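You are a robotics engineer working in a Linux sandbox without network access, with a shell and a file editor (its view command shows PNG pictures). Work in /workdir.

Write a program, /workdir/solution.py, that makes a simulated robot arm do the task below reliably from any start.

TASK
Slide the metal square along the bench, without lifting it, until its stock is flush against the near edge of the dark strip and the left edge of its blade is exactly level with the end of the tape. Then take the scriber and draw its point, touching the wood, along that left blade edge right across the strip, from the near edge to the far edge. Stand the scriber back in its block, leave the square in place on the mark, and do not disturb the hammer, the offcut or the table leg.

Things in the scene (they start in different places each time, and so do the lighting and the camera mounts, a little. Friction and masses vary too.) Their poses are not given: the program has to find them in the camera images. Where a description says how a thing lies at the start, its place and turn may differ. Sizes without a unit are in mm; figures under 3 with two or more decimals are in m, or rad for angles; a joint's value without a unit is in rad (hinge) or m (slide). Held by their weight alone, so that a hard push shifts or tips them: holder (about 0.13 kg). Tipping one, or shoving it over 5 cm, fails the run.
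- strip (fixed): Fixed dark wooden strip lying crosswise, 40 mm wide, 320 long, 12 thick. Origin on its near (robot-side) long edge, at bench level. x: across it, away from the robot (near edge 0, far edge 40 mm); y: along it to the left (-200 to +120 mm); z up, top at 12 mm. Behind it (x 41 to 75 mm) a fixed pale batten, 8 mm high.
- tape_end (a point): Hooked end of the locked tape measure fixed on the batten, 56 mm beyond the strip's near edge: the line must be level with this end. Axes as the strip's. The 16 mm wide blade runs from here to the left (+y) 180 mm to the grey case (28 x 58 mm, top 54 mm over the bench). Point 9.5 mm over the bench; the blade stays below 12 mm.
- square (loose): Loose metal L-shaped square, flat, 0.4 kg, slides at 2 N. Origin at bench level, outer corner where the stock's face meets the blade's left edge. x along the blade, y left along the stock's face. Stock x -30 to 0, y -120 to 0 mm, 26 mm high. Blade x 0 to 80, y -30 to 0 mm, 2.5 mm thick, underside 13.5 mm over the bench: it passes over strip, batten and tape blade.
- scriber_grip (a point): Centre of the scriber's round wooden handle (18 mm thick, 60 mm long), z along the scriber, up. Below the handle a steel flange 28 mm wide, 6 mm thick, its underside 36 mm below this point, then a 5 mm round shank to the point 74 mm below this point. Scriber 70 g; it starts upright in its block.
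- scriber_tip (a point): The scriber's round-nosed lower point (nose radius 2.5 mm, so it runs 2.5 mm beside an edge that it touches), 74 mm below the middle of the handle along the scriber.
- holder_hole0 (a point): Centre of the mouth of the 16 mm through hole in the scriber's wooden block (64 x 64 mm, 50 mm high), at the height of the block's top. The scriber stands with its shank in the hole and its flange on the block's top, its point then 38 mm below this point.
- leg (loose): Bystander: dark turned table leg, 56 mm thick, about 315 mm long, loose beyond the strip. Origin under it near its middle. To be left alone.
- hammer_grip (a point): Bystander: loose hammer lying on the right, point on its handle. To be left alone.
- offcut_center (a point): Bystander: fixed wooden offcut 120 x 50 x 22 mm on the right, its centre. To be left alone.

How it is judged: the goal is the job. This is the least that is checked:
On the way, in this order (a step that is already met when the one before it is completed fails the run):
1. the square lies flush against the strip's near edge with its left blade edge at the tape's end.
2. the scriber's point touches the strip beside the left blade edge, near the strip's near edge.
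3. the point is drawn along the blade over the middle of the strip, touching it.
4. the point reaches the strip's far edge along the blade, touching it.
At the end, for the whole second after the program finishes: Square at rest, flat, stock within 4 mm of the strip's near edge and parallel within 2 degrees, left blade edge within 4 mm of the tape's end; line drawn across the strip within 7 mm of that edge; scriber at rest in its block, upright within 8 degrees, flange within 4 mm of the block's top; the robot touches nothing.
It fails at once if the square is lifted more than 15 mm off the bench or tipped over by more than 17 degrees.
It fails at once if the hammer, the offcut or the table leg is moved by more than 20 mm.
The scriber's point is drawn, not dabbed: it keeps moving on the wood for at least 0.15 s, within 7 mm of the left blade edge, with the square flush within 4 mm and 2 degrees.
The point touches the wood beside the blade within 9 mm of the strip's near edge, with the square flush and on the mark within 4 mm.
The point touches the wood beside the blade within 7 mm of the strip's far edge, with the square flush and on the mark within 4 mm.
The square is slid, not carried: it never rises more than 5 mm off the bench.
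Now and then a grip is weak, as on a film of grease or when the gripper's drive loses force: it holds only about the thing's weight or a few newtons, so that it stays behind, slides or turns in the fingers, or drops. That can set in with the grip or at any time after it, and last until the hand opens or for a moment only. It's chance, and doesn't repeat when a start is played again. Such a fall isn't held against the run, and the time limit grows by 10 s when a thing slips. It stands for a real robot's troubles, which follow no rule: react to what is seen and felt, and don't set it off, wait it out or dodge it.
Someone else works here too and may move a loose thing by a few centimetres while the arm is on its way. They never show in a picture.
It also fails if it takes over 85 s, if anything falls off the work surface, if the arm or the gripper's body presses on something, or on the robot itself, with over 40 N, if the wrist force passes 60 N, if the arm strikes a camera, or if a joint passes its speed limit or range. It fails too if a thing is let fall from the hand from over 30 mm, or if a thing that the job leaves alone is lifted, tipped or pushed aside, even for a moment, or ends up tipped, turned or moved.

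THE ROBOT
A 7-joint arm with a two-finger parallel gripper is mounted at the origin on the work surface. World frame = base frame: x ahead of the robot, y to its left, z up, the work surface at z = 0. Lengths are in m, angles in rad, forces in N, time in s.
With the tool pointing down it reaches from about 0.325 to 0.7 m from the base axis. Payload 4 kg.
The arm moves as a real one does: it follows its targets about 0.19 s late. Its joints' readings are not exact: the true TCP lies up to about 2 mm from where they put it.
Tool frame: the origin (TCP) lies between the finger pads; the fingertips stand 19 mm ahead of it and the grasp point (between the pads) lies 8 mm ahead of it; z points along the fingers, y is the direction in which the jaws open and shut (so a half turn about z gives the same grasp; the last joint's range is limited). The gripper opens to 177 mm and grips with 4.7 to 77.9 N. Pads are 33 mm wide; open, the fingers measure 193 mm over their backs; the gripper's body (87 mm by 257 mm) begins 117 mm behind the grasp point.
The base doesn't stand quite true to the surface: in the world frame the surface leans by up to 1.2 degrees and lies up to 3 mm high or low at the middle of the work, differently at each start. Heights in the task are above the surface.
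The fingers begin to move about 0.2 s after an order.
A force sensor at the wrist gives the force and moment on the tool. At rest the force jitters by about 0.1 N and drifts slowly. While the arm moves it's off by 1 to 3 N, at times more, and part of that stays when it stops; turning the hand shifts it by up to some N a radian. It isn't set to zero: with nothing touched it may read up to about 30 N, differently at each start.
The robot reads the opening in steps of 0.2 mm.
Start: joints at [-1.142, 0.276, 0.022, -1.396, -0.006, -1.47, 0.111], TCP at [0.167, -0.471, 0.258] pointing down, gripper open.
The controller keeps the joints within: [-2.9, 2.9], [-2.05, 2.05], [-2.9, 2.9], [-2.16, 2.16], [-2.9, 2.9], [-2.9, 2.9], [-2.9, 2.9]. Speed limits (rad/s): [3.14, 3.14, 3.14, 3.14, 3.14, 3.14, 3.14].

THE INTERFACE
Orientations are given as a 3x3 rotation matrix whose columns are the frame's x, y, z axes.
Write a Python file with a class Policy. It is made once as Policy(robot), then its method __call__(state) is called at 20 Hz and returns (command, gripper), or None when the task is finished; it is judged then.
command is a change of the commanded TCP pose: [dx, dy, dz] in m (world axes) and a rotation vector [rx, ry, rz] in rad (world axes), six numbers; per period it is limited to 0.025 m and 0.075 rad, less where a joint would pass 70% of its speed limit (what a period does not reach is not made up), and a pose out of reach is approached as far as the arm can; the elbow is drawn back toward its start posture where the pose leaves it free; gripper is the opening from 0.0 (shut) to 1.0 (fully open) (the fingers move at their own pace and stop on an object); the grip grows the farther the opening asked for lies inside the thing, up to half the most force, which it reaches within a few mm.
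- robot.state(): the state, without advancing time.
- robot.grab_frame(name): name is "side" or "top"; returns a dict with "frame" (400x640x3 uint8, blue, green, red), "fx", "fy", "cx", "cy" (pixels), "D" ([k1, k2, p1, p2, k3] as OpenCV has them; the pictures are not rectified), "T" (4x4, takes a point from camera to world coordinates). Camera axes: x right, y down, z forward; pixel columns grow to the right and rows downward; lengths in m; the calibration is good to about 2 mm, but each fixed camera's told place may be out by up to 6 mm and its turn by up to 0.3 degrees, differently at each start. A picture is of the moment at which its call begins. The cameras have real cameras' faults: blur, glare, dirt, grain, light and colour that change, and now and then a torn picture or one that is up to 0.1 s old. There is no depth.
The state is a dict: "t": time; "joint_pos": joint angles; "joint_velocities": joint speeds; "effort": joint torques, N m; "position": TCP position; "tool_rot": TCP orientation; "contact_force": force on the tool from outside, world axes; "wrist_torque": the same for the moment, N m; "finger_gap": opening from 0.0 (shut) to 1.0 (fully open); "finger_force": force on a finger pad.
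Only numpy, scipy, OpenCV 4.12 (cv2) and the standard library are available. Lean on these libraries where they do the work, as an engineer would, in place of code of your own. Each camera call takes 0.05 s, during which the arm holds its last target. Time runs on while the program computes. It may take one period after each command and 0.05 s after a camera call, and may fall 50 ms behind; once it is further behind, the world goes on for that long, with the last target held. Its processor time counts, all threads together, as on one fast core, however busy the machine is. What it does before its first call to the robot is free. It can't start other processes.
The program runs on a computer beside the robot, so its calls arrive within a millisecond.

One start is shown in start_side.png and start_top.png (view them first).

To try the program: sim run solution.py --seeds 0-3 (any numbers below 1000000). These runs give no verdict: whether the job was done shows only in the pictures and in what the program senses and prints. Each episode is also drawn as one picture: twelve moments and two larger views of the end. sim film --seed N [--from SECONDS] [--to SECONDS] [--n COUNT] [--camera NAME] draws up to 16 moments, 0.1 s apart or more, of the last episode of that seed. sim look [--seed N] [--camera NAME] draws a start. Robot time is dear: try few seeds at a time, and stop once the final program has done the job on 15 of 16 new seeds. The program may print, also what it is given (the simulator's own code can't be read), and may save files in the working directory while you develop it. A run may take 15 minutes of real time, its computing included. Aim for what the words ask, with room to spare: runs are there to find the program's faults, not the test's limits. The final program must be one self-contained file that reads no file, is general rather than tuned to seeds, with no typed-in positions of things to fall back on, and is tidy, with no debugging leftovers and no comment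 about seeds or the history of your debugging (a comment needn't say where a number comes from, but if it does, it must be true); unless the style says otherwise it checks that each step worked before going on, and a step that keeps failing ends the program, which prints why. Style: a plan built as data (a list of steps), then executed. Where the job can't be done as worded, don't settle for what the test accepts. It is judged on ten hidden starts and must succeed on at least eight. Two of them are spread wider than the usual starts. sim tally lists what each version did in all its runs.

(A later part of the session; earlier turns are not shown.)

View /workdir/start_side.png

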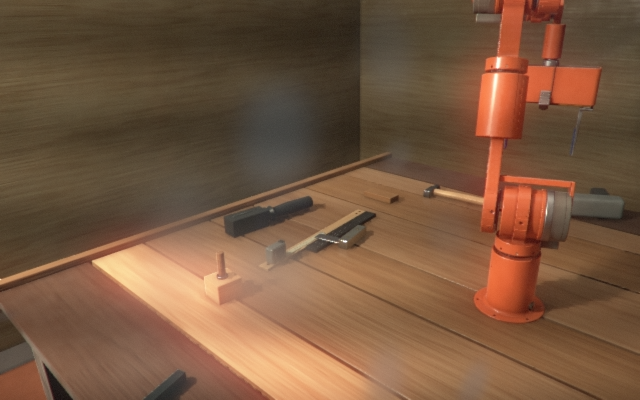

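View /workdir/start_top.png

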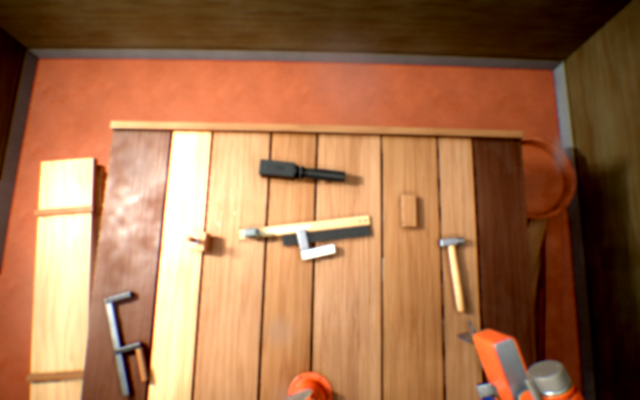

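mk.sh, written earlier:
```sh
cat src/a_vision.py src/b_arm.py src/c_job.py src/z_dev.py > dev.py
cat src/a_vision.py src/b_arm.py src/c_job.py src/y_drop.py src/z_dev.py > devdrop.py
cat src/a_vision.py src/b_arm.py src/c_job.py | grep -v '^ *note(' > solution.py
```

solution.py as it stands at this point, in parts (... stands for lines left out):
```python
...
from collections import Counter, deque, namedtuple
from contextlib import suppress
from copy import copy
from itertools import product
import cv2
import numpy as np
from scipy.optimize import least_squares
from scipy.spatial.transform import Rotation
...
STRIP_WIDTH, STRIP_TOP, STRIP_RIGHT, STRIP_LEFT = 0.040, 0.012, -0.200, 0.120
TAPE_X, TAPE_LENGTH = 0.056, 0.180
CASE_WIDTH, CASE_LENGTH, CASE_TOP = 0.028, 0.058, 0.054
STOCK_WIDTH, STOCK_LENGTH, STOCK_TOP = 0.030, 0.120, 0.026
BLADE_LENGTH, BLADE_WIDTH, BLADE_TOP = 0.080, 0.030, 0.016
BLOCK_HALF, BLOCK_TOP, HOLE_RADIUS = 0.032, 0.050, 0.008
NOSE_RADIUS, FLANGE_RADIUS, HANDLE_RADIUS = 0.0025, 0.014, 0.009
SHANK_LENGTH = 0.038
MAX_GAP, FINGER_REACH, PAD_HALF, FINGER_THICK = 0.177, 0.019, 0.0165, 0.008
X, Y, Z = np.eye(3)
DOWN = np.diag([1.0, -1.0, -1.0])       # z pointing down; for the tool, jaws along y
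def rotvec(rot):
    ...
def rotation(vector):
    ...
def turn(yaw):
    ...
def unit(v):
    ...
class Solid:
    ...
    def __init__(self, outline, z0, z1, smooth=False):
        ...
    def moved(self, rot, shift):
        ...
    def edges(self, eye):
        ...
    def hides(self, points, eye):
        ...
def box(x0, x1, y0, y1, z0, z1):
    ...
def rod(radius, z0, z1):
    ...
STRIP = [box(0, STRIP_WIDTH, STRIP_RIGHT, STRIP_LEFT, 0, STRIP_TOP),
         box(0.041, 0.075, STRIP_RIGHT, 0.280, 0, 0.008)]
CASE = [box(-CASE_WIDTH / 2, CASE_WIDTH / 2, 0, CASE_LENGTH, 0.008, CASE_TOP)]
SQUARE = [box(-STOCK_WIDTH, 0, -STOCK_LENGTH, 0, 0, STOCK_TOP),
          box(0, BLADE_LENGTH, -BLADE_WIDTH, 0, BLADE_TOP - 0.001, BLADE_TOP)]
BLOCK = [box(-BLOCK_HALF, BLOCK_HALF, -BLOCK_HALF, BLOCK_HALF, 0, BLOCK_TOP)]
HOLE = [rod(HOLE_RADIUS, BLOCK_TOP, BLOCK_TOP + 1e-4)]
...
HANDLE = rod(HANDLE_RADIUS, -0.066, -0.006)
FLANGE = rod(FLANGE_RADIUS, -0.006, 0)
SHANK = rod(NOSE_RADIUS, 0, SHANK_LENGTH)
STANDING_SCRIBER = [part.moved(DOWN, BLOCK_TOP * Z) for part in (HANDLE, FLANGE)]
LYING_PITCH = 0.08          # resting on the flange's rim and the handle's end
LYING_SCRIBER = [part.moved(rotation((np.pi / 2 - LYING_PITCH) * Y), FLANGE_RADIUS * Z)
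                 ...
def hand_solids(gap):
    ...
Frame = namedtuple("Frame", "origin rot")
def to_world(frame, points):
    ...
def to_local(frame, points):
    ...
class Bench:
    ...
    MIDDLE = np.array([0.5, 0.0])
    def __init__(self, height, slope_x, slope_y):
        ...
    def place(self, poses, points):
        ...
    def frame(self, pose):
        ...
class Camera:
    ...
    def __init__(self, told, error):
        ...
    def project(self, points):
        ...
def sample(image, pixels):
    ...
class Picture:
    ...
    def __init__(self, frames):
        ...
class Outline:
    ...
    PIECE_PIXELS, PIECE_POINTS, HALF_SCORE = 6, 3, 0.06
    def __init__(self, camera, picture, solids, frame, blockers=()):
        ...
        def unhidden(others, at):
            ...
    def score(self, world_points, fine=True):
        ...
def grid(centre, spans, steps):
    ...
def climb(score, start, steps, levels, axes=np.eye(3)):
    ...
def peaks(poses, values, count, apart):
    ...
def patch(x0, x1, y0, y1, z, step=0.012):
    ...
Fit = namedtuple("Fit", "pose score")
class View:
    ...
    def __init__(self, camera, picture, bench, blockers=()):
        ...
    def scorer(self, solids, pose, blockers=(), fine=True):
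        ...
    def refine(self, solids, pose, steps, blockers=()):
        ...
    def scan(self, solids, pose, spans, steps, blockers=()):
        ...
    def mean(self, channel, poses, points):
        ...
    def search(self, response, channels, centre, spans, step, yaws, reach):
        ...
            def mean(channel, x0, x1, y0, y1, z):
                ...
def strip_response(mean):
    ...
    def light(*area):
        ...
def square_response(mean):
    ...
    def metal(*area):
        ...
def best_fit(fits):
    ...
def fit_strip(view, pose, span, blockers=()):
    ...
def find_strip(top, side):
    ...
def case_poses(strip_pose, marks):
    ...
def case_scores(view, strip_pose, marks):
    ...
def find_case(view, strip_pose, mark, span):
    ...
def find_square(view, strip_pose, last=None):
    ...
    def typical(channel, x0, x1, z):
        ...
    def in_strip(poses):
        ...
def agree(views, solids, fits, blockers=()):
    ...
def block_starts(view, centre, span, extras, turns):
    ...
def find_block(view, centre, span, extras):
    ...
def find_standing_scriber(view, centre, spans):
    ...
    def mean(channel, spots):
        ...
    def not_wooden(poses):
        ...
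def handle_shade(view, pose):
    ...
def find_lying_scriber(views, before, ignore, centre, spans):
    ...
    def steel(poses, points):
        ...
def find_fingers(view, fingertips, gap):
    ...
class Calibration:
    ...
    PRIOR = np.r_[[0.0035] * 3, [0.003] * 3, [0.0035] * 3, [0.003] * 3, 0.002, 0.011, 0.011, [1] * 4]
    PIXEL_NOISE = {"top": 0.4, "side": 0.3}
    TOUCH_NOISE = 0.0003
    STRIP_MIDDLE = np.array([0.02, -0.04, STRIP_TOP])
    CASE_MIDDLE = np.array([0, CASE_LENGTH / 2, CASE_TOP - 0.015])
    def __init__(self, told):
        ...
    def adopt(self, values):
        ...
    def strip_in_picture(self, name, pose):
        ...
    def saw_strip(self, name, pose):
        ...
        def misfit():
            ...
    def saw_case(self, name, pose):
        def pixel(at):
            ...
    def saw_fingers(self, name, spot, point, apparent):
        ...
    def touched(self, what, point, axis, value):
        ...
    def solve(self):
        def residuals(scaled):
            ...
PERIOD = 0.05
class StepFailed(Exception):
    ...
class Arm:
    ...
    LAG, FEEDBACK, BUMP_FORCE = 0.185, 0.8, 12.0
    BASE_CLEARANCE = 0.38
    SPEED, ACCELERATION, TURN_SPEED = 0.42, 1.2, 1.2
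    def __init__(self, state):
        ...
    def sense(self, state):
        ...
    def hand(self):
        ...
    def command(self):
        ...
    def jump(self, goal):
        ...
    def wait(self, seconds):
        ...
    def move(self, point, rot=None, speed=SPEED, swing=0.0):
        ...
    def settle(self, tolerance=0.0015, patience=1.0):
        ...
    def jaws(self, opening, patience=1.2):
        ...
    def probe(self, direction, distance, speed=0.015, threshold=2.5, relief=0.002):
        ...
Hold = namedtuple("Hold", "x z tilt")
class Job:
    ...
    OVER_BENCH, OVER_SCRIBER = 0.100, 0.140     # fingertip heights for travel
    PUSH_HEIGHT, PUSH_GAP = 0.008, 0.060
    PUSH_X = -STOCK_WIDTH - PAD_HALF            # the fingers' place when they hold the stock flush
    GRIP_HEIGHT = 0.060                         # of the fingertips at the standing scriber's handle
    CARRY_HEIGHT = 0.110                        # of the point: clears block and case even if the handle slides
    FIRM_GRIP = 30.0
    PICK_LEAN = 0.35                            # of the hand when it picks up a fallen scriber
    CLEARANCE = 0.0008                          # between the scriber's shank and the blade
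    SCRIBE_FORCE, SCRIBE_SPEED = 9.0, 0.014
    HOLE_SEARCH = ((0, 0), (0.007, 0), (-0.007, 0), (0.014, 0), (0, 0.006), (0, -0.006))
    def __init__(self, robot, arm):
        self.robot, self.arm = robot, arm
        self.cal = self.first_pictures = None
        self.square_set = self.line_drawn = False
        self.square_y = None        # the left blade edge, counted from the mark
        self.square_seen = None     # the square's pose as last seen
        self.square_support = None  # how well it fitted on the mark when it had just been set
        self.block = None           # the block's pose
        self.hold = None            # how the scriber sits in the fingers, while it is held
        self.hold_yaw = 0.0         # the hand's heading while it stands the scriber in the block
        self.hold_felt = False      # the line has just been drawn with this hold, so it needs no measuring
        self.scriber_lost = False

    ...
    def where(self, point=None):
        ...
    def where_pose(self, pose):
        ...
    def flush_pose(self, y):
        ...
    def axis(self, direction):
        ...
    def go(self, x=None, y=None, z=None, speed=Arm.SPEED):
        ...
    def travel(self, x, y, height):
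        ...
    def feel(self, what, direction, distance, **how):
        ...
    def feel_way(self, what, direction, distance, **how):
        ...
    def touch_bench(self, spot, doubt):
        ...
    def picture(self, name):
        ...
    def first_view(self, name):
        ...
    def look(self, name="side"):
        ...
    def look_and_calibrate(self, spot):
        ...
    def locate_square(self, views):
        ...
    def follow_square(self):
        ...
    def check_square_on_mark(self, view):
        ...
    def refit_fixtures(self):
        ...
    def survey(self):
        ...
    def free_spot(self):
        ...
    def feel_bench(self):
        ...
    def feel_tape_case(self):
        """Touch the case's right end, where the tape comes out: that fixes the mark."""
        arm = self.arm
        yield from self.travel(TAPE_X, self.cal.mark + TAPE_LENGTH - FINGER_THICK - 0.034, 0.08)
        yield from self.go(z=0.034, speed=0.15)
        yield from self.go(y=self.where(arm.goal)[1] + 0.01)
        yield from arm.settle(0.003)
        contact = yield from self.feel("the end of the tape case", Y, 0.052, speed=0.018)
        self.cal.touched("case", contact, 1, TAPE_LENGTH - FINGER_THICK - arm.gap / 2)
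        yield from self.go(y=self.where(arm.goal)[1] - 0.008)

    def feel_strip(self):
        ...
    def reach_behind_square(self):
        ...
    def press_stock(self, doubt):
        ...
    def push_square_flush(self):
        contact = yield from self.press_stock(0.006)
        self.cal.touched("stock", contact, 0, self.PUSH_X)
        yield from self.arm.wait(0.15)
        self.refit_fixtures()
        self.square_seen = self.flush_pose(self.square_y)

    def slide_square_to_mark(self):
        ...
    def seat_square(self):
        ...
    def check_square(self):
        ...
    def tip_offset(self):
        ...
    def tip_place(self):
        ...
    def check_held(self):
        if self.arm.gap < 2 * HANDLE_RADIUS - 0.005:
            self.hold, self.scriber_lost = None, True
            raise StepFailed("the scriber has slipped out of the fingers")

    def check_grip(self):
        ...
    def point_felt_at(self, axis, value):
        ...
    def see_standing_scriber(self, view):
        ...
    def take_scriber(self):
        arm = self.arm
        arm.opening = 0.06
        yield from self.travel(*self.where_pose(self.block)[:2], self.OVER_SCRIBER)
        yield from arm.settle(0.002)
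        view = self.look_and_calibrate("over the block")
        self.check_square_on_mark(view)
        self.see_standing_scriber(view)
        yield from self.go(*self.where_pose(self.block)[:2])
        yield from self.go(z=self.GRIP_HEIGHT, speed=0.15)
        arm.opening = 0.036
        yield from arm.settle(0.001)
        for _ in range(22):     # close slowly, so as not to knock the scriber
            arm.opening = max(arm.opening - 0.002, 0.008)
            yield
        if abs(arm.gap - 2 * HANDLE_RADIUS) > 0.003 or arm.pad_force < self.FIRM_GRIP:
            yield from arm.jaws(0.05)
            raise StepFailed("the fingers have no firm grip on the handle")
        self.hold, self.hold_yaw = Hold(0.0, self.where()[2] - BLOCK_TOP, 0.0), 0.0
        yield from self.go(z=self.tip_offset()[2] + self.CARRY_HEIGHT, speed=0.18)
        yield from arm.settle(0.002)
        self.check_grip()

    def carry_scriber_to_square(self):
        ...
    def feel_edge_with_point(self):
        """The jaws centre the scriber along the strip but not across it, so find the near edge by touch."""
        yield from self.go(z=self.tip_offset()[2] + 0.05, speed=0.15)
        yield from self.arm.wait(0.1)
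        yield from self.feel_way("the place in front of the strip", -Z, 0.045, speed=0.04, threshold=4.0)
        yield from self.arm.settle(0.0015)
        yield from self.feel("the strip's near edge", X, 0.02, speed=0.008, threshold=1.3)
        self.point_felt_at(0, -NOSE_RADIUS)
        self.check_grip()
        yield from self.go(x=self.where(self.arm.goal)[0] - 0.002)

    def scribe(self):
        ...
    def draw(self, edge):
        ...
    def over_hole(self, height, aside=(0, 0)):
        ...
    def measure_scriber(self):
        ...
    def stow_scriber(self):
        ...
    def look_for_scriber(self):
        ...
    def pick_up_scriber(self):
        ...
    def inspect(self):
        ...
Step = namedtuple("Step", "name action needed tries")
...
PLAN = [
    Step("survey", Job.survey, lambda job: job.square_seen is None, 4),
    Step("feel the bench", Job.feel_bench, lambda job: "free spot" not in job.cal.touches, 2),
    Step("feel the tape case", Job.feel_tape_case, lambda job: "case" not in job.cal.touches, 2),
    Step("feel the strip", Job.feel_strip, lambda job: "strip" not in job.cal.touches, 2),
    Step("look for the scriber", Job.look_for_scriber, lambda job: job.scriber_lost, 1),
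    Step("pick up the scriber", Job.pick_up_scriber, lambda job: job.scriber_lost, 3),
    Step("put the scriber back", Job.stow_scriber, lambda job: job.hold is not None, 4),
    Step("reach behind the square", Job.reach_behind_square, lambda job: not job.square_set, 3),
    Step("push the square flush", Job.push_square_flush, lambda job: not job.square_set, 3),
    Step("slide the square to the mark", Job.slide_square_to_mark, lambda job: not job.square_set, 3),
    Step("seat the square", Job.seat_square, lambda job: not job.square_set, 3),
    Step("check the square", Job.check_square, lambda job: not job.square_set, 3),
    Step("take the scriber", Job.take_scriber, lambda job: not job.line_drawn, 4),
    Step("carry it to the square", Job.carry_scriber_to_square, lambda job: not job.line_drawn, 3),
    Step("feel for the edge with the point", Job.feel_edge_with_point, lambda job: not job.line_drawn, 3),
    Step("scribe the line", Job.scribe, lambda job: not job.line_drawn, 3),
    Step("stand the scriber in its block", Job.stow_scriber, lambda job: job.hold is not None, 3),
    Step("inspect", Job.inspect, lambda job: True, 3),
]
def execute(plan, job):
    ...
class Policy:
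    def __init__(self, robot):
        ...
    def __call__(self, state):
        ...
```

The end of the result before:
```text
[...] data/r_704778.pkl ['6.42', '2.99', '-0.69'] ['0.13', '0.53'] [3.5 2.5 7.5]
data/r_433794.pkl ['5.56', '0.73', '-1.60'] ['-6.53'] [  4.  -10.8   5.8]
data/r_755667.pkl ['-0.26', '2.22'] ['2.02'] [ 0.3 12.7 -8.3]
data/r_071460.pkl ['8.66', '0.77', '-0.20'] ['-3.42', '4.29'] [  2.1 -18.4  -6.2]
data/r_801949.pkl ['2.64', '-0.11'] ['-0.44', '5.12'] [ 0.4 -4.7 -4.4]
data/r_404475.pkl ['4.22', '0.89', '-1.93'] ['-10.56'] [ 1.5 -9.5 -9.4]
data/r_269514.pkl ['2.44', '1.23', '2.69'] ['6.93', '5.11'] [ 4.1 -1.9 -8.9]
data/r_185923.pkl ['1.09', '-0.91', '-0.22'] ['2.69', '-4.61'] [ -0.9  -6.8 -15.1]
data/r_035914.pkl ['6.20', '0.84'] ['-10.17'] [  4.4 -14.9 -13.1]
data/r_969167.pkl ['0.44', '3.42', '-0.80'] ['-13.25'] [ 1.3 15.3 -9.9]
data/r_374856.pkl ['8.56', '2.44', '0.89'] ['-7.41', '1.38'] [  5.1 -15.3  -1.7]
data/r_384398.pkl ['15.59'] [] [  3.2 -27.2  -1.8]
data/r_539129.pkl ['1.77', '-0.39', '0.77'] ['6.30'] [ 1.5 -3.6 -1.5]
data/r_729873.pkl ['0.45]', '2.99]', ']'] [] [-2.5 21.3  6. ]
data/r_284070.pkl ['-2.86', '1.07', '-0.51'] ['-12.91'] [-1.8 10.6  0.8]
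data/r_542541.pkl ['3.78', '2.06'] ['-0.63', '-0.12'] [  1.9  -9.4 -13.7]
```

```bash
cd /workdir; python3 - <<'E'
import pickle,glob,re,numpy as np
np.set_printoptions(precision=1,suppress=True,linewidth=200)
for f in glob.glob('data/r_??????.pkl'):
    d=pickle.load(open(f,'rb'));L=d[0]
    if L.shape[1]<20: continue
    b=L[:,13:16]*1e3;t=L[:,0]
    i=np.abs(b[t<6]).max(1).argmax()
    tb=[float(x[:5]) for x in d[1] if re.match(r' *[\d.]+ bench ',x)][0]
    k=np.searchsorted(t,tb)-1
    print(f[7:13],'peak',b[i],'t5.5',b[min(np.searchsorted(t,5.5),len(t)-1)],'t15',b[min(np.searchsorted(t,15),len(t)-1)],'end',b[-1],'r %.2f'%np.hypot(*L[k,1:3]),'Fmax early %.0f'%np.abs(L[t<20,7:10]).max())
E
```

```text
494461 peak [ 0.6  2.2 -4.5] t5.5 [ 1.1  1.9 -3.1] t15 [ 1.4  1.5 -2.4] end [ 1.8  1.3 -1.4] r 0.37 Fmax early 18
005649 peak [ 0.6  2.5 -4.9] t5.5 [ 1.7  1.8 -3.3] t15 [ 2.3  2.  -2.5] end [ 2.4  1.7 -1.7] r 0.38 Fmax early 17
078605 peak [-0.9  3.7 -5. ] t5.5 [ 0.7  3.  -3.6] t15 [ 1.9  2.4 -2.7] end [ 2.8  1.8 -1.8] r 0.39 Fmax early 20
546866 peak [ 0.4 -1.  -4.9] t5.5 [ 0.5 -0.1 -3.2] t15 [ 0.4  0.4 -2.4] end [ 0.5  0.9 -1.5] r 0.35 Fmax early 24
383143 peak [ 0.1  2.9 -4.4] t5.5 [ 0.7  2.2 -2.8] t15 [ 0.5  2.1 -2.3] end [ 0.6  2.  -1.6] r 0.41 Fmax early 21
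877858 peak [ 1.7  3.2 -5.3] t5.5 [ 2.5  2.5 -4.4] t15 [ 2.8  2.2 -4. ] end [ 2.9  1.8 -3.6] r 0.42 Fmax early 13
449456 peak [ 0.7  1.7 -3.6] t5.5 [ 2.1  1.4 -2. ] t15 [ 2.9  0.9 -1.1] end [ 3.6  0.5 -0.3] r 0.57 Fmax early 10
383938 peak [ 1.   0.7 -5.6] t5.5 [ 1.8  1.4 -4.5] t15 [ 2.2  1.8 -4.1] end [ 2.5  2.3 -3.6] r 0.37 Fmax early 19
900512 peak [ 1.1  2.2 -4.6] t5.5 [ 1.8  2.5 -3.2] t15 [ 2.   2.6 -2.5] end [ 2.3  2.7 -1.8] r 0.38 Fmax early 17
704778 peak [ 1.4  1.1 -3.6] t5.5 [ 2.4  1.1 -2. ] t15 [ 3.   0.9 -1.1] end [ 3.5  0.5 -0.4] r 0.49 Fmax early 15
433794 peak [ 0.3  0.8 -5.7] t5.5 [ 0.8  1.4 -4.8] t15 [ 0.7  1.8 -4.1] end [ 0.6  1.9 -3.6] r 0.37 Fmax early 18
755667 peak [ 0.4  2.5 -4.8] t5.5 [ 1.6  2.1 -3. ] t15 [ 2.   2.  -2.5] end [ 1.5  6.3 -0.9] r 0.44 Fmax early 13
071460 peak [-10.4 193.  -88.1] t5.5 [-10.4 192.9 -88.1] t15 [-10.3 191.7 -87.9] end [-10.1 190.8 -87.5] r 0.38 Fmax early 17
801949 peak [-0.5  2.2 -4.6] t5.5 [ 0.   2.1 -3.3] t15 [ 0.3  1.3 -2.5] end [ 15.3  10.3 -60.5] r 0.44 Fmax early 14
404475 peak [ 1.1  0.1 -4.5] t5.5 [ 1.2  0.7 -3.4] t15 [ 1.1  1.1 -2.5] end [ 1.   1.2 -1.6] r 0.35 Fmax early 21
269514 peak [-0.9  0.2 -5.4] t5.5 [ 0.  -0.1 -4. ] t15 [ 0.5 -0.3 -3.2] end [ 1.  -0.5 -2.3] r 0.40 Fmax early 20
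185923 peak [ 0.3  1.9 -3.6] t5.5 [ 0.6  2.  -2.8] t15 [ 0.5  1.2 -2.4] end [ 0.3  0.9 -1.6] r 0.58 Fmax early 11
035914 peak [ 0.9  3.1 -5.4] t5.5 [ 1.   1.9 -4.3] t15 [ 0.8  1.5 -4.3] end [ 4.  18.3  1.2] r 0.44 Fmax early 13
969167 peak [ 1.8  3.3 -5.3] t5.5 [ 2.4  2.3 -4.4] t15 [ 2.6  1.8 -4.1] end [ 2.8  1.6 -3.8] r 0.45 Fmax early 15
374856 peak [-0.1  1.9 -4.2] t5.5 [ 0.3  1.8 -3. ] t15 [ 0.3  1.4 -2.2] end [ 0.4  0.9 -1.7] r 0.45 Fmax early 13
384398 peak [ 1.4  0.3 -5.4] t5.5 [ 1.4  0.3 -5.3] t15 [ 1.4  0.3 -5.3] end [ 1.4  0.3 -5.3] r 0.37 Fmax early 63
539129 peak [ 0.1  3.1 -4.6] t5.5 [ 0.6  2.1 -3.3] t15 [ 0.4  1.5 -2.5] end [ 0.4  0.8 -1.4] r 0.39 Fmax early 20
729873 peak [ 1.5  2.2 -4.8] t5.5 [ 2.3  2.2 -3.4] t15 [ 2.5  2.  -2.9] end [ 2.8  2.  -1.9] r 0.39 Fmax early 21
284070 peak [ 0.7  1.  -5.7] t5.5 [ 1.5  1.1 -4.5] t15 [ 1.9  1.1 -3.9] end [ 2.1  1.3 -3.5] r 0.39 Fmax early 20
542541 peak [ 0.5  2.3 -5.1] t5.5 [ 1.4  2.2 -4.4] t15 [ 1.9  1.9 -4.1] end [ 2.2  1.6 -3.4] r 0.51 Fmax early 10
```

```bash
cd /workdir; sed -i 's/touch_bench("free spot", 0.011)/touch_bench("free spot", 0.025)/; s/touch_bench("by the strip", 0.008)/touch_bench("by the strip", 0.011)/; s/free = (reach > 0.36) & (reach < 0.68)/free = (reach > 0.40) \& (reach < 0.68)/' src/c_job.py; grep -n 'touch_bench(\|free = ' src/c_job.py; sh mk.sh; md5sum solution.py
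sim run dev.py --seeds 307 > o1.txt 2>&1 &
for s in 400 401 402; do sim run solution.py --seeds $s > f$s.txt 2>&1 & done; wait; cat o1.txt;  cat f40[0-2].txt | grep -v '^1 run\|printed:' | sed 's/(forces smoothed.*limit)//'
```

```text
79:    def touch_bench(self, spot, doubt):
189:        free = (reach > 0.40) & (reach < 0.68) & (to_block > 0.15) & (past_square > 0.09)
191:            free = (reach > 0.36) & (to_block > 0.11) & (past_square > 0.05)
197:        yield from self.touch_bench("free spot", 0.025)
216:        yield from self.touch_bench("by the strip", 0.011)
236:        yield from self.touch_bench("behind the square", 0.006)
85805b235da33a1141cf2d26f0fe010d  solution.py
seed 307: ran (81.58 s, 2.42 s of it while the program computed)
  peaks (forces smoothed over 0.04 s; joint_speed as a share of its limit): {'wrist_N': 18.27, 'joint_speed': 0.35}
  printed:
      0.0 == survey
      0.3 survey [502.62  20.73 161.97] -51.51
      0.3 == feel the bench
    key 384398
      5.6 bench 17.91
      5.6 == feel the tape case
      9.8 case y -16.14 0.47
     10.0 == feel the strip
     12.6 bench 0.56
     14.6 strip x 2.70
     14.8 == reach behind the square
     16.7 follow [  3.51 -13.81   1.15] 0.62 [  3.32 -13.66   1.24] 0.62
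     19.1 bench -4.36
     19.3 == push the square flush
     21.1 press -5.09 0.45
     21.3 refit [  2.85 -16.71  11.52 505.68  12.91 158.83 -54.09]
     21.3 == slide the square to the mark
     24.9 caged 0.04 119.68 26.10
     25.2 == seat the square
     27.4 press 0.29 0.31
     27.6 == check the square
     28.7 fingers [ 2.8  -0.35  0.  ] 0.70
     28.7 on mark 0.61 0.29 232.76 0.08
    square flush, blade edge felt +0.0 mm from the tape's end
     28.7 == take the scriber
     30.7 fingers [ 1.4  -1.05  0.  ] 0.61
     30.7 on mark 0.59 0.33 237.01 0.08
     30.7 block [433.73 316.24 256.35] 0.52 0.48
     30.7 evidence 1.22
     33.8 grip 17.23 38.95
    34.9 s, take the scriber: the grip on the scriber has gone weak
     34.9 == put the scriber back
     35.6 block [432.92 317.78 259.37] 0.60
     38.3 point 2 0.01 -3.11
     41.9 seated 12.94 (0, 0)
     43.0 == take the scriber
     43.4 fingers [ 0.7 -0.7  0. ] 0.61
     43.4 on mark 0.60 0.33 238.48 0.08
     43.4 block [431.5  316.52 242.7 ] 0.58 0.50
     43.4 evidence 1.30
     46.2 grip 17.23 38.95
    47.3 s, take the scriber: the grip on the scriber has gone weak
     47.3 == put the scriber back
     48.0 block [432.03 316.92 263.02] 0.60
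     50.6 point 2 0.00 -3.90
     54.2 seated 13.48 (0, 0)
     55.2 == take the scriber
     55.7 fingers [ 0.35 -0.35  0.  ] 0.64
     55.7 on mark 0.58 0.33 238.93 0.08
     55.7 block [431.97 316.18 256.67] 0.58 0.52
     55.7 evidence 1.26
     58.4 grip 17.23 38.95
     59.5 == carry it to the square
     61.1 on mark 0.61 0.29 233.24 0.08
     61.1 == feel for the edge with the point
     65.4 point 0 -1.19 0.01
     65.6 == scribe the line
     68.0 point 2 -0.00 -1.24
    line drawn from x = 1.0 to 40.9 mm, 2.4 to 3.2 mm from the blade edge, under 6 to 18 N
     71.3 == stand the scriber in its block
     73.7 block [431.65 315.96 272.7 ] 0.60
     78.3 seated 13.16 (0, 0)
     79.4 == inspect
     79.8 block [432.33 315.37 269.37] 0.56 0.53
     79.8 evidence 1.21
     79.8 on mark 0.59 0.34 239.22 0.08
     80.2 top False
    done after 80.2 s
seed 307 drawn, picture: /workdir/pics/film_115_307.png
1 run
seed 400: ran (72.53 s, 1.62 s of it while the program computed)
  peaks : {'wrist_N': 18.45, 'joint_speed': 0.29}
    square flush, blade edge felt -0.1 mm from the tape's end
    37.5 s, take the scriber: the grip on the scriber has gone weak
    line drawn from x = 1.0 to 39.7 mm, 2.5 to 3.4 mm from the blade edge, under 7 to 18 N
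    done after 70.8 s
seed 400 drawn, picture: /workdir/pics/film_114_400.png
seed 401: ran (57.44 s, 1.29 s of it while the program computed)
  peaks : {'wrist_N': 17.22, 'joint_speed': 0.3}
    square flush, blade edge felt -0.1 mm from the tape's end
    line drawn from x = 1.0 to 40.5 mm, 2.4 to 3.6 mm from the blade edge, under 6 to 17 N
    done after 55.8 s
seed 401 drawn, picture: /workdir/pics/film_113_401.png
seed 402: ran (59.92 s, 1.22 s of it while the program computed)
  peaks : {'wrist_N': 17.33, 'joint_speed': 0.35}
    square flush, blade edge felt -0.1 mm from the tape's end
    line drawn from x = 1.0 to 40.7 mm, 3.2 to 3.4 mm from the blade edge, under 7 to 18 N
    done after 58.3 s
seed 402 drawn, picture: /workdir/pics/film_116_402.png
```

```bash
cd /workdir; python3 - <<'E'
import pickle,glob,re,numpy as np
np.set_printoptions(precision=0,suppress=True,linewidth=220)
for f in glob.glob('data/r_??????.pkl'):
    d=pickle.load(open(f,'rb'));L=d[0]
    if L.shape[1]<20: continue
    held=(L[:,11]<.0085)&(L[:,10]>.015)&(L[:,10]<.0185)
    e=np.flatnonzero(np.diff(np.r_[0,held,0])).reshape(-1,2)
    for a,b in e:
        if b-a<4: continue
        p=L[a:b,12]
        weak=(p[6:]<30).any() if len(p)>6 else True
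        print(f[7:13],'%.1f-%.1f'%(L[a,0],L[b-1,0]), p[::max(2,(b-a)//36)] if weak else 'firm')
E
```

```text
494461 31.3-50.1 firm
005649 35.1-40.8 [28. 39. 39. 39. 39. 39. 39. 39. 39. 22. 21. 21. 21. 21. 21. 21. 21. 21. 21. 21. 21. 21. 21. 21. 21. 21. 21. 21. 21. 21. 21. 21. 21. 21. 21. 21.]
005649 44.6-50.0 firm
005649 53.9-71.1 firm
005649 74.8-93.8 firm
078605 34.6-47.5 firm
078605 51.2-71.5 firm
546866 32.7-48.1 [29. 39. 39. 39. 39. 39. 39. 39. 39. 39. 39. 39. 39. 39. 39. 39. 39. 39. 39. 39. 39. 39. 39. 39. 39. 39. 39. 39. 39. 39. 39. 39. 39. 39. 39. 39. 39. 39.]
546866 52.0-71.6 firm
383143 32.9-52.0 firm
877858 33.3-51.6 firm
449456 34.8-54.3 firm
383938 32.7-52.1 firm
900512 30.1-47.2 firm
900512 50.9-67.9 firm
900512 71.6-82.4 firm
704778 34.0-54.0 firm
433794 32.8-50.8 firm
433794 54.6-72.3 firm
433794 75.9-84.5 firm
755667 19.1-23.0 firm
755667 34.7-45.5 firm
071460 35.0-54.8 firm
801949 21.3-21.6 [28. 39. 22. 19.]
801949 25.8-30.1 firm
404475 33.2-51.6 firm
269514 35.6-56.8 firm
185923 35.4-53.9 firm
035914 17.9-21.8 firm
035914 56.2-67.8 firm
969167 31.0-48.5 firm
969167 52.1-70.0 firm
969167 73.6-84.8 firm
374856 32.0-32.3 [28. 39.  7.  5.]
374856 36.1-56.0 firm
384398 33.4-41.9 [28. 39. 39. 39. 39. 39. 26. 26. 26. 26. 26. 26. 26. 26. 26. 26. 26. 26. 26. 26. 26. 26. 26. 39. 39. 39. 39. 39. 39. 39. 39. 39. 39. 39. 39. 39. 39. 39. 39. 39. 39.]
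384398 45.8-54.1 [28. 39. 39.  8.  8.  8.  8.  8.  8.  8.  8.  8.  8.  8.  8.  8.  8.  8.  8.  8.  8.  8.  8. 39. 39. 39. 39. 39. 39. 39. 39. 39. 39. 39. 39. 39. 39. 39. 39. 39. 39.]
384398 58.0-78.3 firm
539129 36.1-54.4 firm
729873 28.0-41.7 firm
284070 32.9-53.3 firm
542541 21.9-25.6 firm
542541 36.9-49.5 firm
```

```bash
cd /workdir && python3 - <<'E'
p='src/c_job.py';s=open(p).read()
for a,b in [
("self.hold_felt = False      # the line has just been drawn with this hold, so it needs no measuring","self.hold_sure = False      # the scriber has just been taken or drawn with, so its hold needs no measuring"),
("self.hold, self.hold_yaw = Hold(0.0, self.where()[2] - BLOCK_TOP, 0.0), 0.0","self.hold, self.hold_yaw, self.hold_sure = Hold(0.0, self.where()[2] - BLOCK_TOP, 0.0), 0.0, True"),
('so find the near edge by touch."""\n','so find the near edge by touch."""\n        self.hold_sure = False\n'),
("FINGER_THICK - 0.034, 0.08)","FINGER_THICK - 0.040, 0.08)"),
('Y, 0.052, speed','Y, 0.062, speed'),
('touch_bench("behind the square", 0.006)','touch_bench("behind the square", 0.009)'),
("self.press_stock(0.006)","self.press_stock(0.009)"),
("self.hold, self.scriber_lost = None, True","self.hold, self.hold_sure, self.scriber_lost = None, False, True"),
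]:
    assert s.count(a)==1,a
    s=s.replace(a,b)
s=s.replace('hold_felt','hold_sure');open(p,'w').write(s)
E
sh mk.sh; md5sum solution.py; awk 'length>120{print FNR": "length}' solution.py
for b in "500 501 502 503" "504 505 506 507"; do for s in $b; do sim run solution.py --seeds $s > f$s.txt 2>&1 & done; wait; done; cat f50[0-7].txt | grep -v '^1 run\|printed:' | sed 's/(forces smoothed.*limit)//'
```

```text
9f556b2ad1e3c2e77d0041187bc88633  solution.py
seed 500: ran (59.08 s, 1.33 s of it while the program computed)
  peaks : {'wrist_N': 16.49, 'joint_speed': 0.4}
    square flush, blade edge felt +0.1 mm from the tape's end
    line drawn from x = 1.0 to 40.8 mm, 2.6 to 3.6 mm from the blade edge, under 6 to 17 N
    done after 57.5 s
seed 500 drawn, picture: /workdir/pics/film_117_500.png
seed 501: ran (60.03 s, 1.38 s of it while the program computed)
  peaks : {'wrist_N': 18.09, 'joint_speed': 0.46}
    square flush, blade edge felt +0.1 mm from the tape's end
    line drawn from x = 1.0 to 39.1 mm, 3.3 to 4.1 mm from the blade edge, under 6 to 19 N
    done after 58.4 s
seed 501 drawn, picture: /workdir/pics/film_120_501.png
seed 502: ran (57.53 s, 1.27 s of it while the program computed)
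  peaks : {'wrist_N': 17.44, 'joint_speed': 0.32}
    square flush, blade edge felt -0.0 mm from the tape's end
    line drawn from x = 1.0 to 40.2 mm, 2.5 to 3.4 mm from the blade edge, under 7 to 17 N
    done after 55.9 s
seed 502 drawn, picture: /workdir/pics/film_119_502.png
seed 503: ran (60.08 s, 1.68 s of it while the program computed)
  peaks : {'wrist_N': 18.7, 'joint_speed': 0.34}
    square flush, blade edge felt +0.0 mm from the tape's end
    line drawn from x = 1.0 to 39.3 mm, 2.5 to 3.3 mm from the blade edge, under 7 to 19 N
    done after 58.5 s
seed 503 drawn, picture: /workdir/pics/film_118_503.png
seed 504: ran (64.2 s, 1.5 s of it while the program computed)
  peaks : {'wrist_N': 17.0, 'joint_speed': 0.31}
    square flush, blade edge felt +0.1 mm from the tape's end
    36.5 s, take the scriber: the fingers have no firm grip on the handle
    line drawn from x = 1.0 to 40.3 mm, 2.1 to 3.3 mm from the blade edge, under 6 to 17 N
    done after 62.6 s
seed 504 drawn, picture: /workdir/pics/film_122_504.png
seed 505: ran (59.53 s, 1.13 s of it while the program computed)
  peaks : {'wrist_N': 17.9, 'joint_speed': 0.33}
    square flush, blade edge felt +0.3 mm from the tape's end
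    line drawn from x = 1.1 to 40.4 mm, 2.5 to 3.5 mm from the blade edge, under 7 to 18 N
    done after 57.9 s
seed 505 drawn, picture: /workdir/pics/film_123_505.png
seed 506: ran (58.72 s, 1.32 s of it while the program computed)
  peaks : {'wrist_N': 15.46, 'joint_speed': 0.35}
    square flush, blade edge felt +0.1 mm from the tape's end
    line drawn from x = 1.0 to 39.2 mm, 2.5 to 3.7 mm from the blade edge, under 6 to 16 N
    done after 57.1 s
seed 506 drawn, picture: /workdir/pics/film_121_506.png
seed 507: ran (60.13 s, 1.27 s of it while the program computed)
  peaks : {'wrist_N': 17.35, 'joint_speed': 0.32}
    square flush, blade edge felt +0.1 mm from the tape's end
    line drawn from x = 1.0 to 39.1 mm, 3.0 to 3.2 mm from the blade edge, under 7 to 18 N
    done after 58.5 s
seed 507 drawn, picture: /workdir/pics/film_124_507.png
```

```bash
cd /workdir; for b in "508 509 510 511" "512 513 514 515"; do for s in $b; do sim run solution.py --seeds $s > f$s.txt 2>&1 & done; wait; done; cat f50[89].txt f51[0-5].txt | grep -v '^1 run\|printed:' | sed 's/(forces smoothed.*limit)//'; sim tally | tail -12
```

```text
seed 508: ran (61.84 s, 1.44 s of it while the program computed)
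  peaks : {'wrist_N': 19.03, 'joint_speed': 0.33}
    square flush, blade edge felt +0.1 mm from the tape's end
    line drawn from x = 1.0 to 39.8 mm, 3.3 to 3.5 mm from the blade edge, under 7 to 19 N
    done after 60.3 s
seed 508 drawn, picture: /workdir/pics/film_126_508.png
seed 509: ran (59.98 s, 1.38 s of it while the program computed)
  peaks : {'wrist_N': 19.35, 'joint_speed': 0.4}
    square flush, blade edge felt +0.2 mm from the tape's end
    line drawn from x = 1.0 to 39.6 mm, 2.1 to 3.2 mm from the blade edge, under 7 to 20 N
    done after 58.4 s
seed 509 drawn, picture: /workdir/pics/film_127_509.png
seed 510: ran (59.4 s, 1.45 s of it while the program computed)
  peaks : {'wrist_N': 16.33, 'joint_speed': 0.3}
    square flush, blade edge felt +0.2 mm from the tape's end
    line drawn from x = 1.0 to 39.5 mm, 3.2 to 3.5 mm from the blade edge, under 7 to 17 N
    done after 57.8 s
seed 510 drawn, picture: /workdir/pics/film_128_510.png
seed 511: ran (60.76 s, 1.31 s of it while the program computed)
  peaks : {'wrist_N': 17.84, 'joint_speed': 0.38}
    square flush, blade edge felt +0.1 mm from the tape's end
    line drawn from x = 1.0 to 39.0 mm, 1.8 to 3.2 mm from the blade edge, under 6 to 18 N
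    done after 59.1 s
seed 511 drawn, picture: /workdir/pics/film_125_511.png
seed 512: ran (62.55 s, 1.55 s of it while the program computed)
  peaks : {'wrist_N': 18.12, 'joint_speed': 0.33}
    square flush, blade edge felt +0.1 mm from the tape's end
    line drawn from x = 1.0 to 39.9 mm, 3.2 to 3.6 mm from the blade edge, under 7 to 19 N
    done after 60.9 s
seed 512 drawn, picture: /workdir/pics/film_131_512.png
seed 513: ran (58.99 s, 1.19 s of it while the program computed)
  peaks : {'wrist_N': 17.57, 'joint_speed': 0.32}
    square flush, blade edge felt +0.1 mm from the tape's end
    line drawn from x = 1.0 to 41.5 mm, 3.2 to 3.8 mm from the blade edge, under 7 to 18 N
    done after 57.4 s
seed 513 drawn, picture: /workdir/pics/film_132_513.png
seed 514: ran (59.96 s, 1.61 s of it while the program computed)
  peaks : {'wrist_N': 16.93, 'joint_speed': 0.34}
    square flush, blade edge felt +0.1 mm from the tape's end
    line drawn from x = 1.0 to 39.6 mm, 3.2 to 3.7 mm from the blade edge, under 7 to 18 N
    done after 58.3 s
seed 514 drawn, picture: /workdir/pics/film_129_514.png
seed 515: ran (58.9 s, 1.45 s of it while the program computed)
  peaks : {'wrist_N': 16.52, 'joint_speed': 0.38}
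    square flush, blade edge felt -0.3 mm from the tape's end
    line drawn from x = 1.2 to 41.7 mm, 2.5 to 3.9 mm from the blade edge, under 7 to 17 N
    done after 57.4 s
seed 515 drawn, picture: /workdir/pics/film_130_515.png
version 15, dev.py: 1 runs, on seeds 16; peak wrist force 19 N, highest fall 0 mm, largest shift of a thing to be left alone 0 mm
version 16, solution.py: 12 runs, on seeds 200-211; peak wrist force 19 N, highest fall 75 mm, largest shift of a thing to be left alone 0 mm
version 17, dev.py: 2 runs, on seeds 204,207; peak wrist force 18 N, highest fall 70 mm, largest shift of a thing to be left alone 0 mm
version 18, devdrop.py: 1 runs, on seeds 23; peak wrist force 10 N, highest fall 4 mm, largest shift of a thing to be left alone 0 mm
version 19, dev.py: 2 runs, on seeds 204,207; peak wrist force 18 N, highest fall 0 mm, largest shift of a thing to be left alone 0 mm
version 20, devslide.py: 1 runs, on seeds 30; peak wrist force 18 N, highest fall 0 mm, largest shift of a thing to be left alone 0 mm
version 21, solution.py: 8 runs, on seeds 300-307; peak wrist force 60 N, highest fall 0 mm, largest shift of a thing to be left alone 0 mm
version 22, dev1.py: 1 runs, on seeds 307; peak wrist force 0 N, highest fall 0 mm, largest shift of a thing to be left alone 0 mm
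version 23, dev1.py: 1 runs, on seeds 307; peak wrist force 60 N, highest fall 0 mm, largest shift of a thing to be left alone 0 mm
version 24, solution.py: 3 runs, on seeds 400-402; peak wrist force 18 N, highest fall 0 mm, largest shift of a thing to be left alone 0 mm
version 25, dev.py: 1 runs, on seeds 307; peak wrist force 18 N, highest fall 0 mm, largest shift of a thing to be left alone 0 mm
version 26, solution.py as it stands: 16 runs, on seeds 500-515; peak wrist force 19 N, highest fall 0 mm, largest shift of a thing to be left alone 0 mm
```

```bash
cd /workdir; python3 - <<'E'
import cv2,glob,numpy as np
T=[];S=[]
for s in range(500,516):
    im=cv2.imread(glob.glob(f'pics/film_*_{s}.png')[0])
    t=cv2.resize(im[810:980,170:450],None,fx=1.45,fy=1.45,interpolation=cv2.INTER_CUBIC);u=im[850:1090,690:1010].copy()
    for x in(t,u):cv2.putText(x,str(s),(4,16),0,.55,(255,255,255),2)
    T.append(t);S.append(u)
g=lambda A:np.vstack([np.hstack(A[i:i+4]) for i in range(0,16,4)])
cv2.imwrite('z.png',g(T));cv2.imwrite('z2.png',g(S))
E
md5sum solution.py; grep -n -i 'seed\|note(\|debug\|open(\|pickle\|test' solution.py; grep -c '' solution.py; sed -n '/^class Job/,/# ---- moving/p' solution.py
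```

View /workdir/z.png

View /workdir/z2.png

```text
9f556b2ad1e3c2e77d0041187bc88633  solution.py
1291
class Job:
    """The steps of the work, and what is known of the scene. Places are in the strip's frame."""

    OVER_BENCH, OVER_SCRIBER = 0.100, 0.140     # fingertip heights for travel
    PUSH_HEIGHT, PUSH_GAP = 0.008, 0.060
    PUSH_X = -STOCK_WIDTH - PAD_HALF            # the fingers' place when they hold the stock flush
    GRIP_HEIGHT = 0.060                         # of the fingertips at the standing scriber's handle
    CARRY_HEIGHT = 0.110                        # of the point: clears block and case even if the handle slides
    FIRM_GRIP = 30.0
    PICK_LEAN = 0.35                            # of the hand when it picks up a fallen scriber
    CLEARANCE = 0.0008                          # between the scriber's shank and the blade
    SCRIBE_FORCE, SCRIBE_SPEED = 9.0, 0.014
    HOLE_SEARCH = ((0, 0), (0.007, 0), (-0.007, 0), (0.014, 0), (0, 0.006), (0, -0.006))

    def __init__(self, robot, arm):
        self.robot, self.arm = robot, arm
        self.cal = self.first_pictures = None
        self.square_set = self.line_drawn = False
        self.square_y = None        # the left blade edge, counted from the mark
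        self.square_seen = None     # the square's pose as last seen
        self.square_support = None  # how well it fitted on the mark when it had just been set
        self.block = None           # the block's pose
        self.hold = None            # how the scriber sits in the fingers, while it is held
        self.hold_yaw = 0.0         # the hand's heading while it stands the scriber in the block
        self.hold_sure = False      # the scriber has just been taken or drawn with, so its hold needs no measuring
        self.scriber_lost = False

    # ---- moving
```

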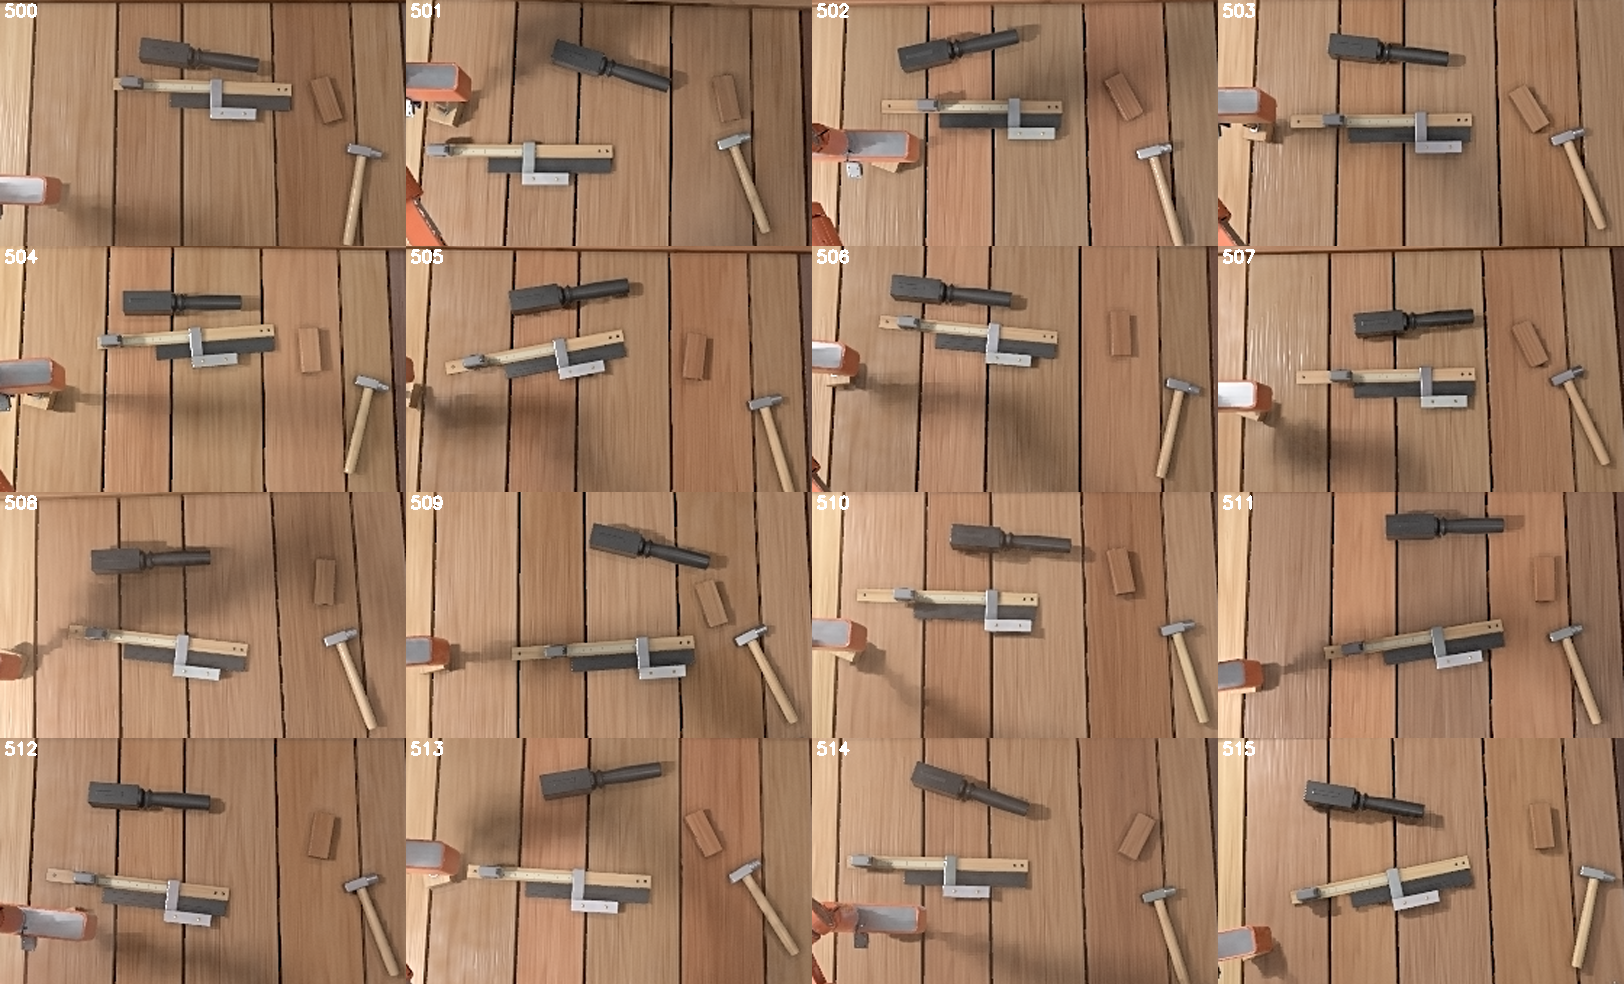

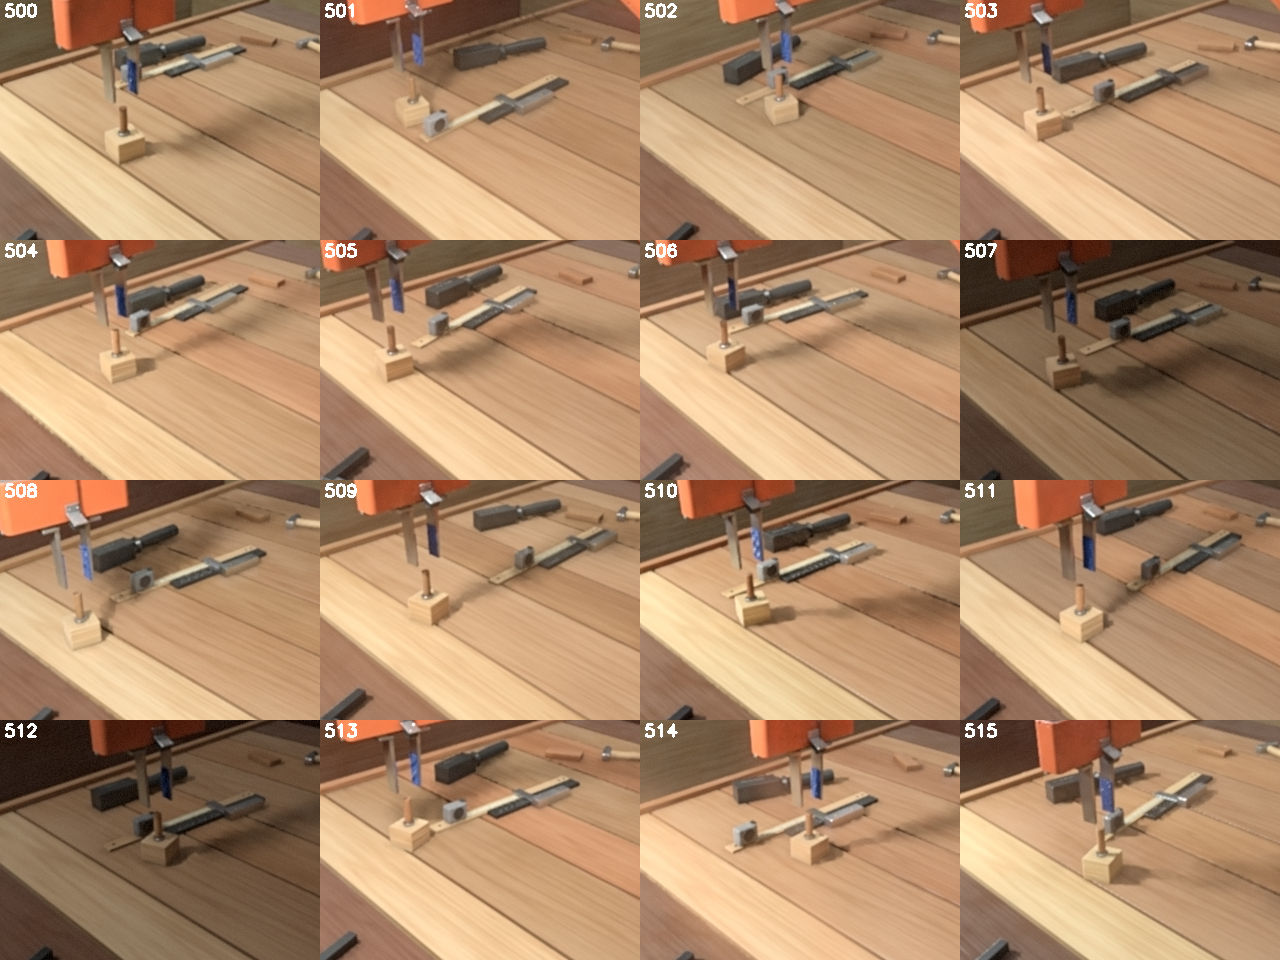

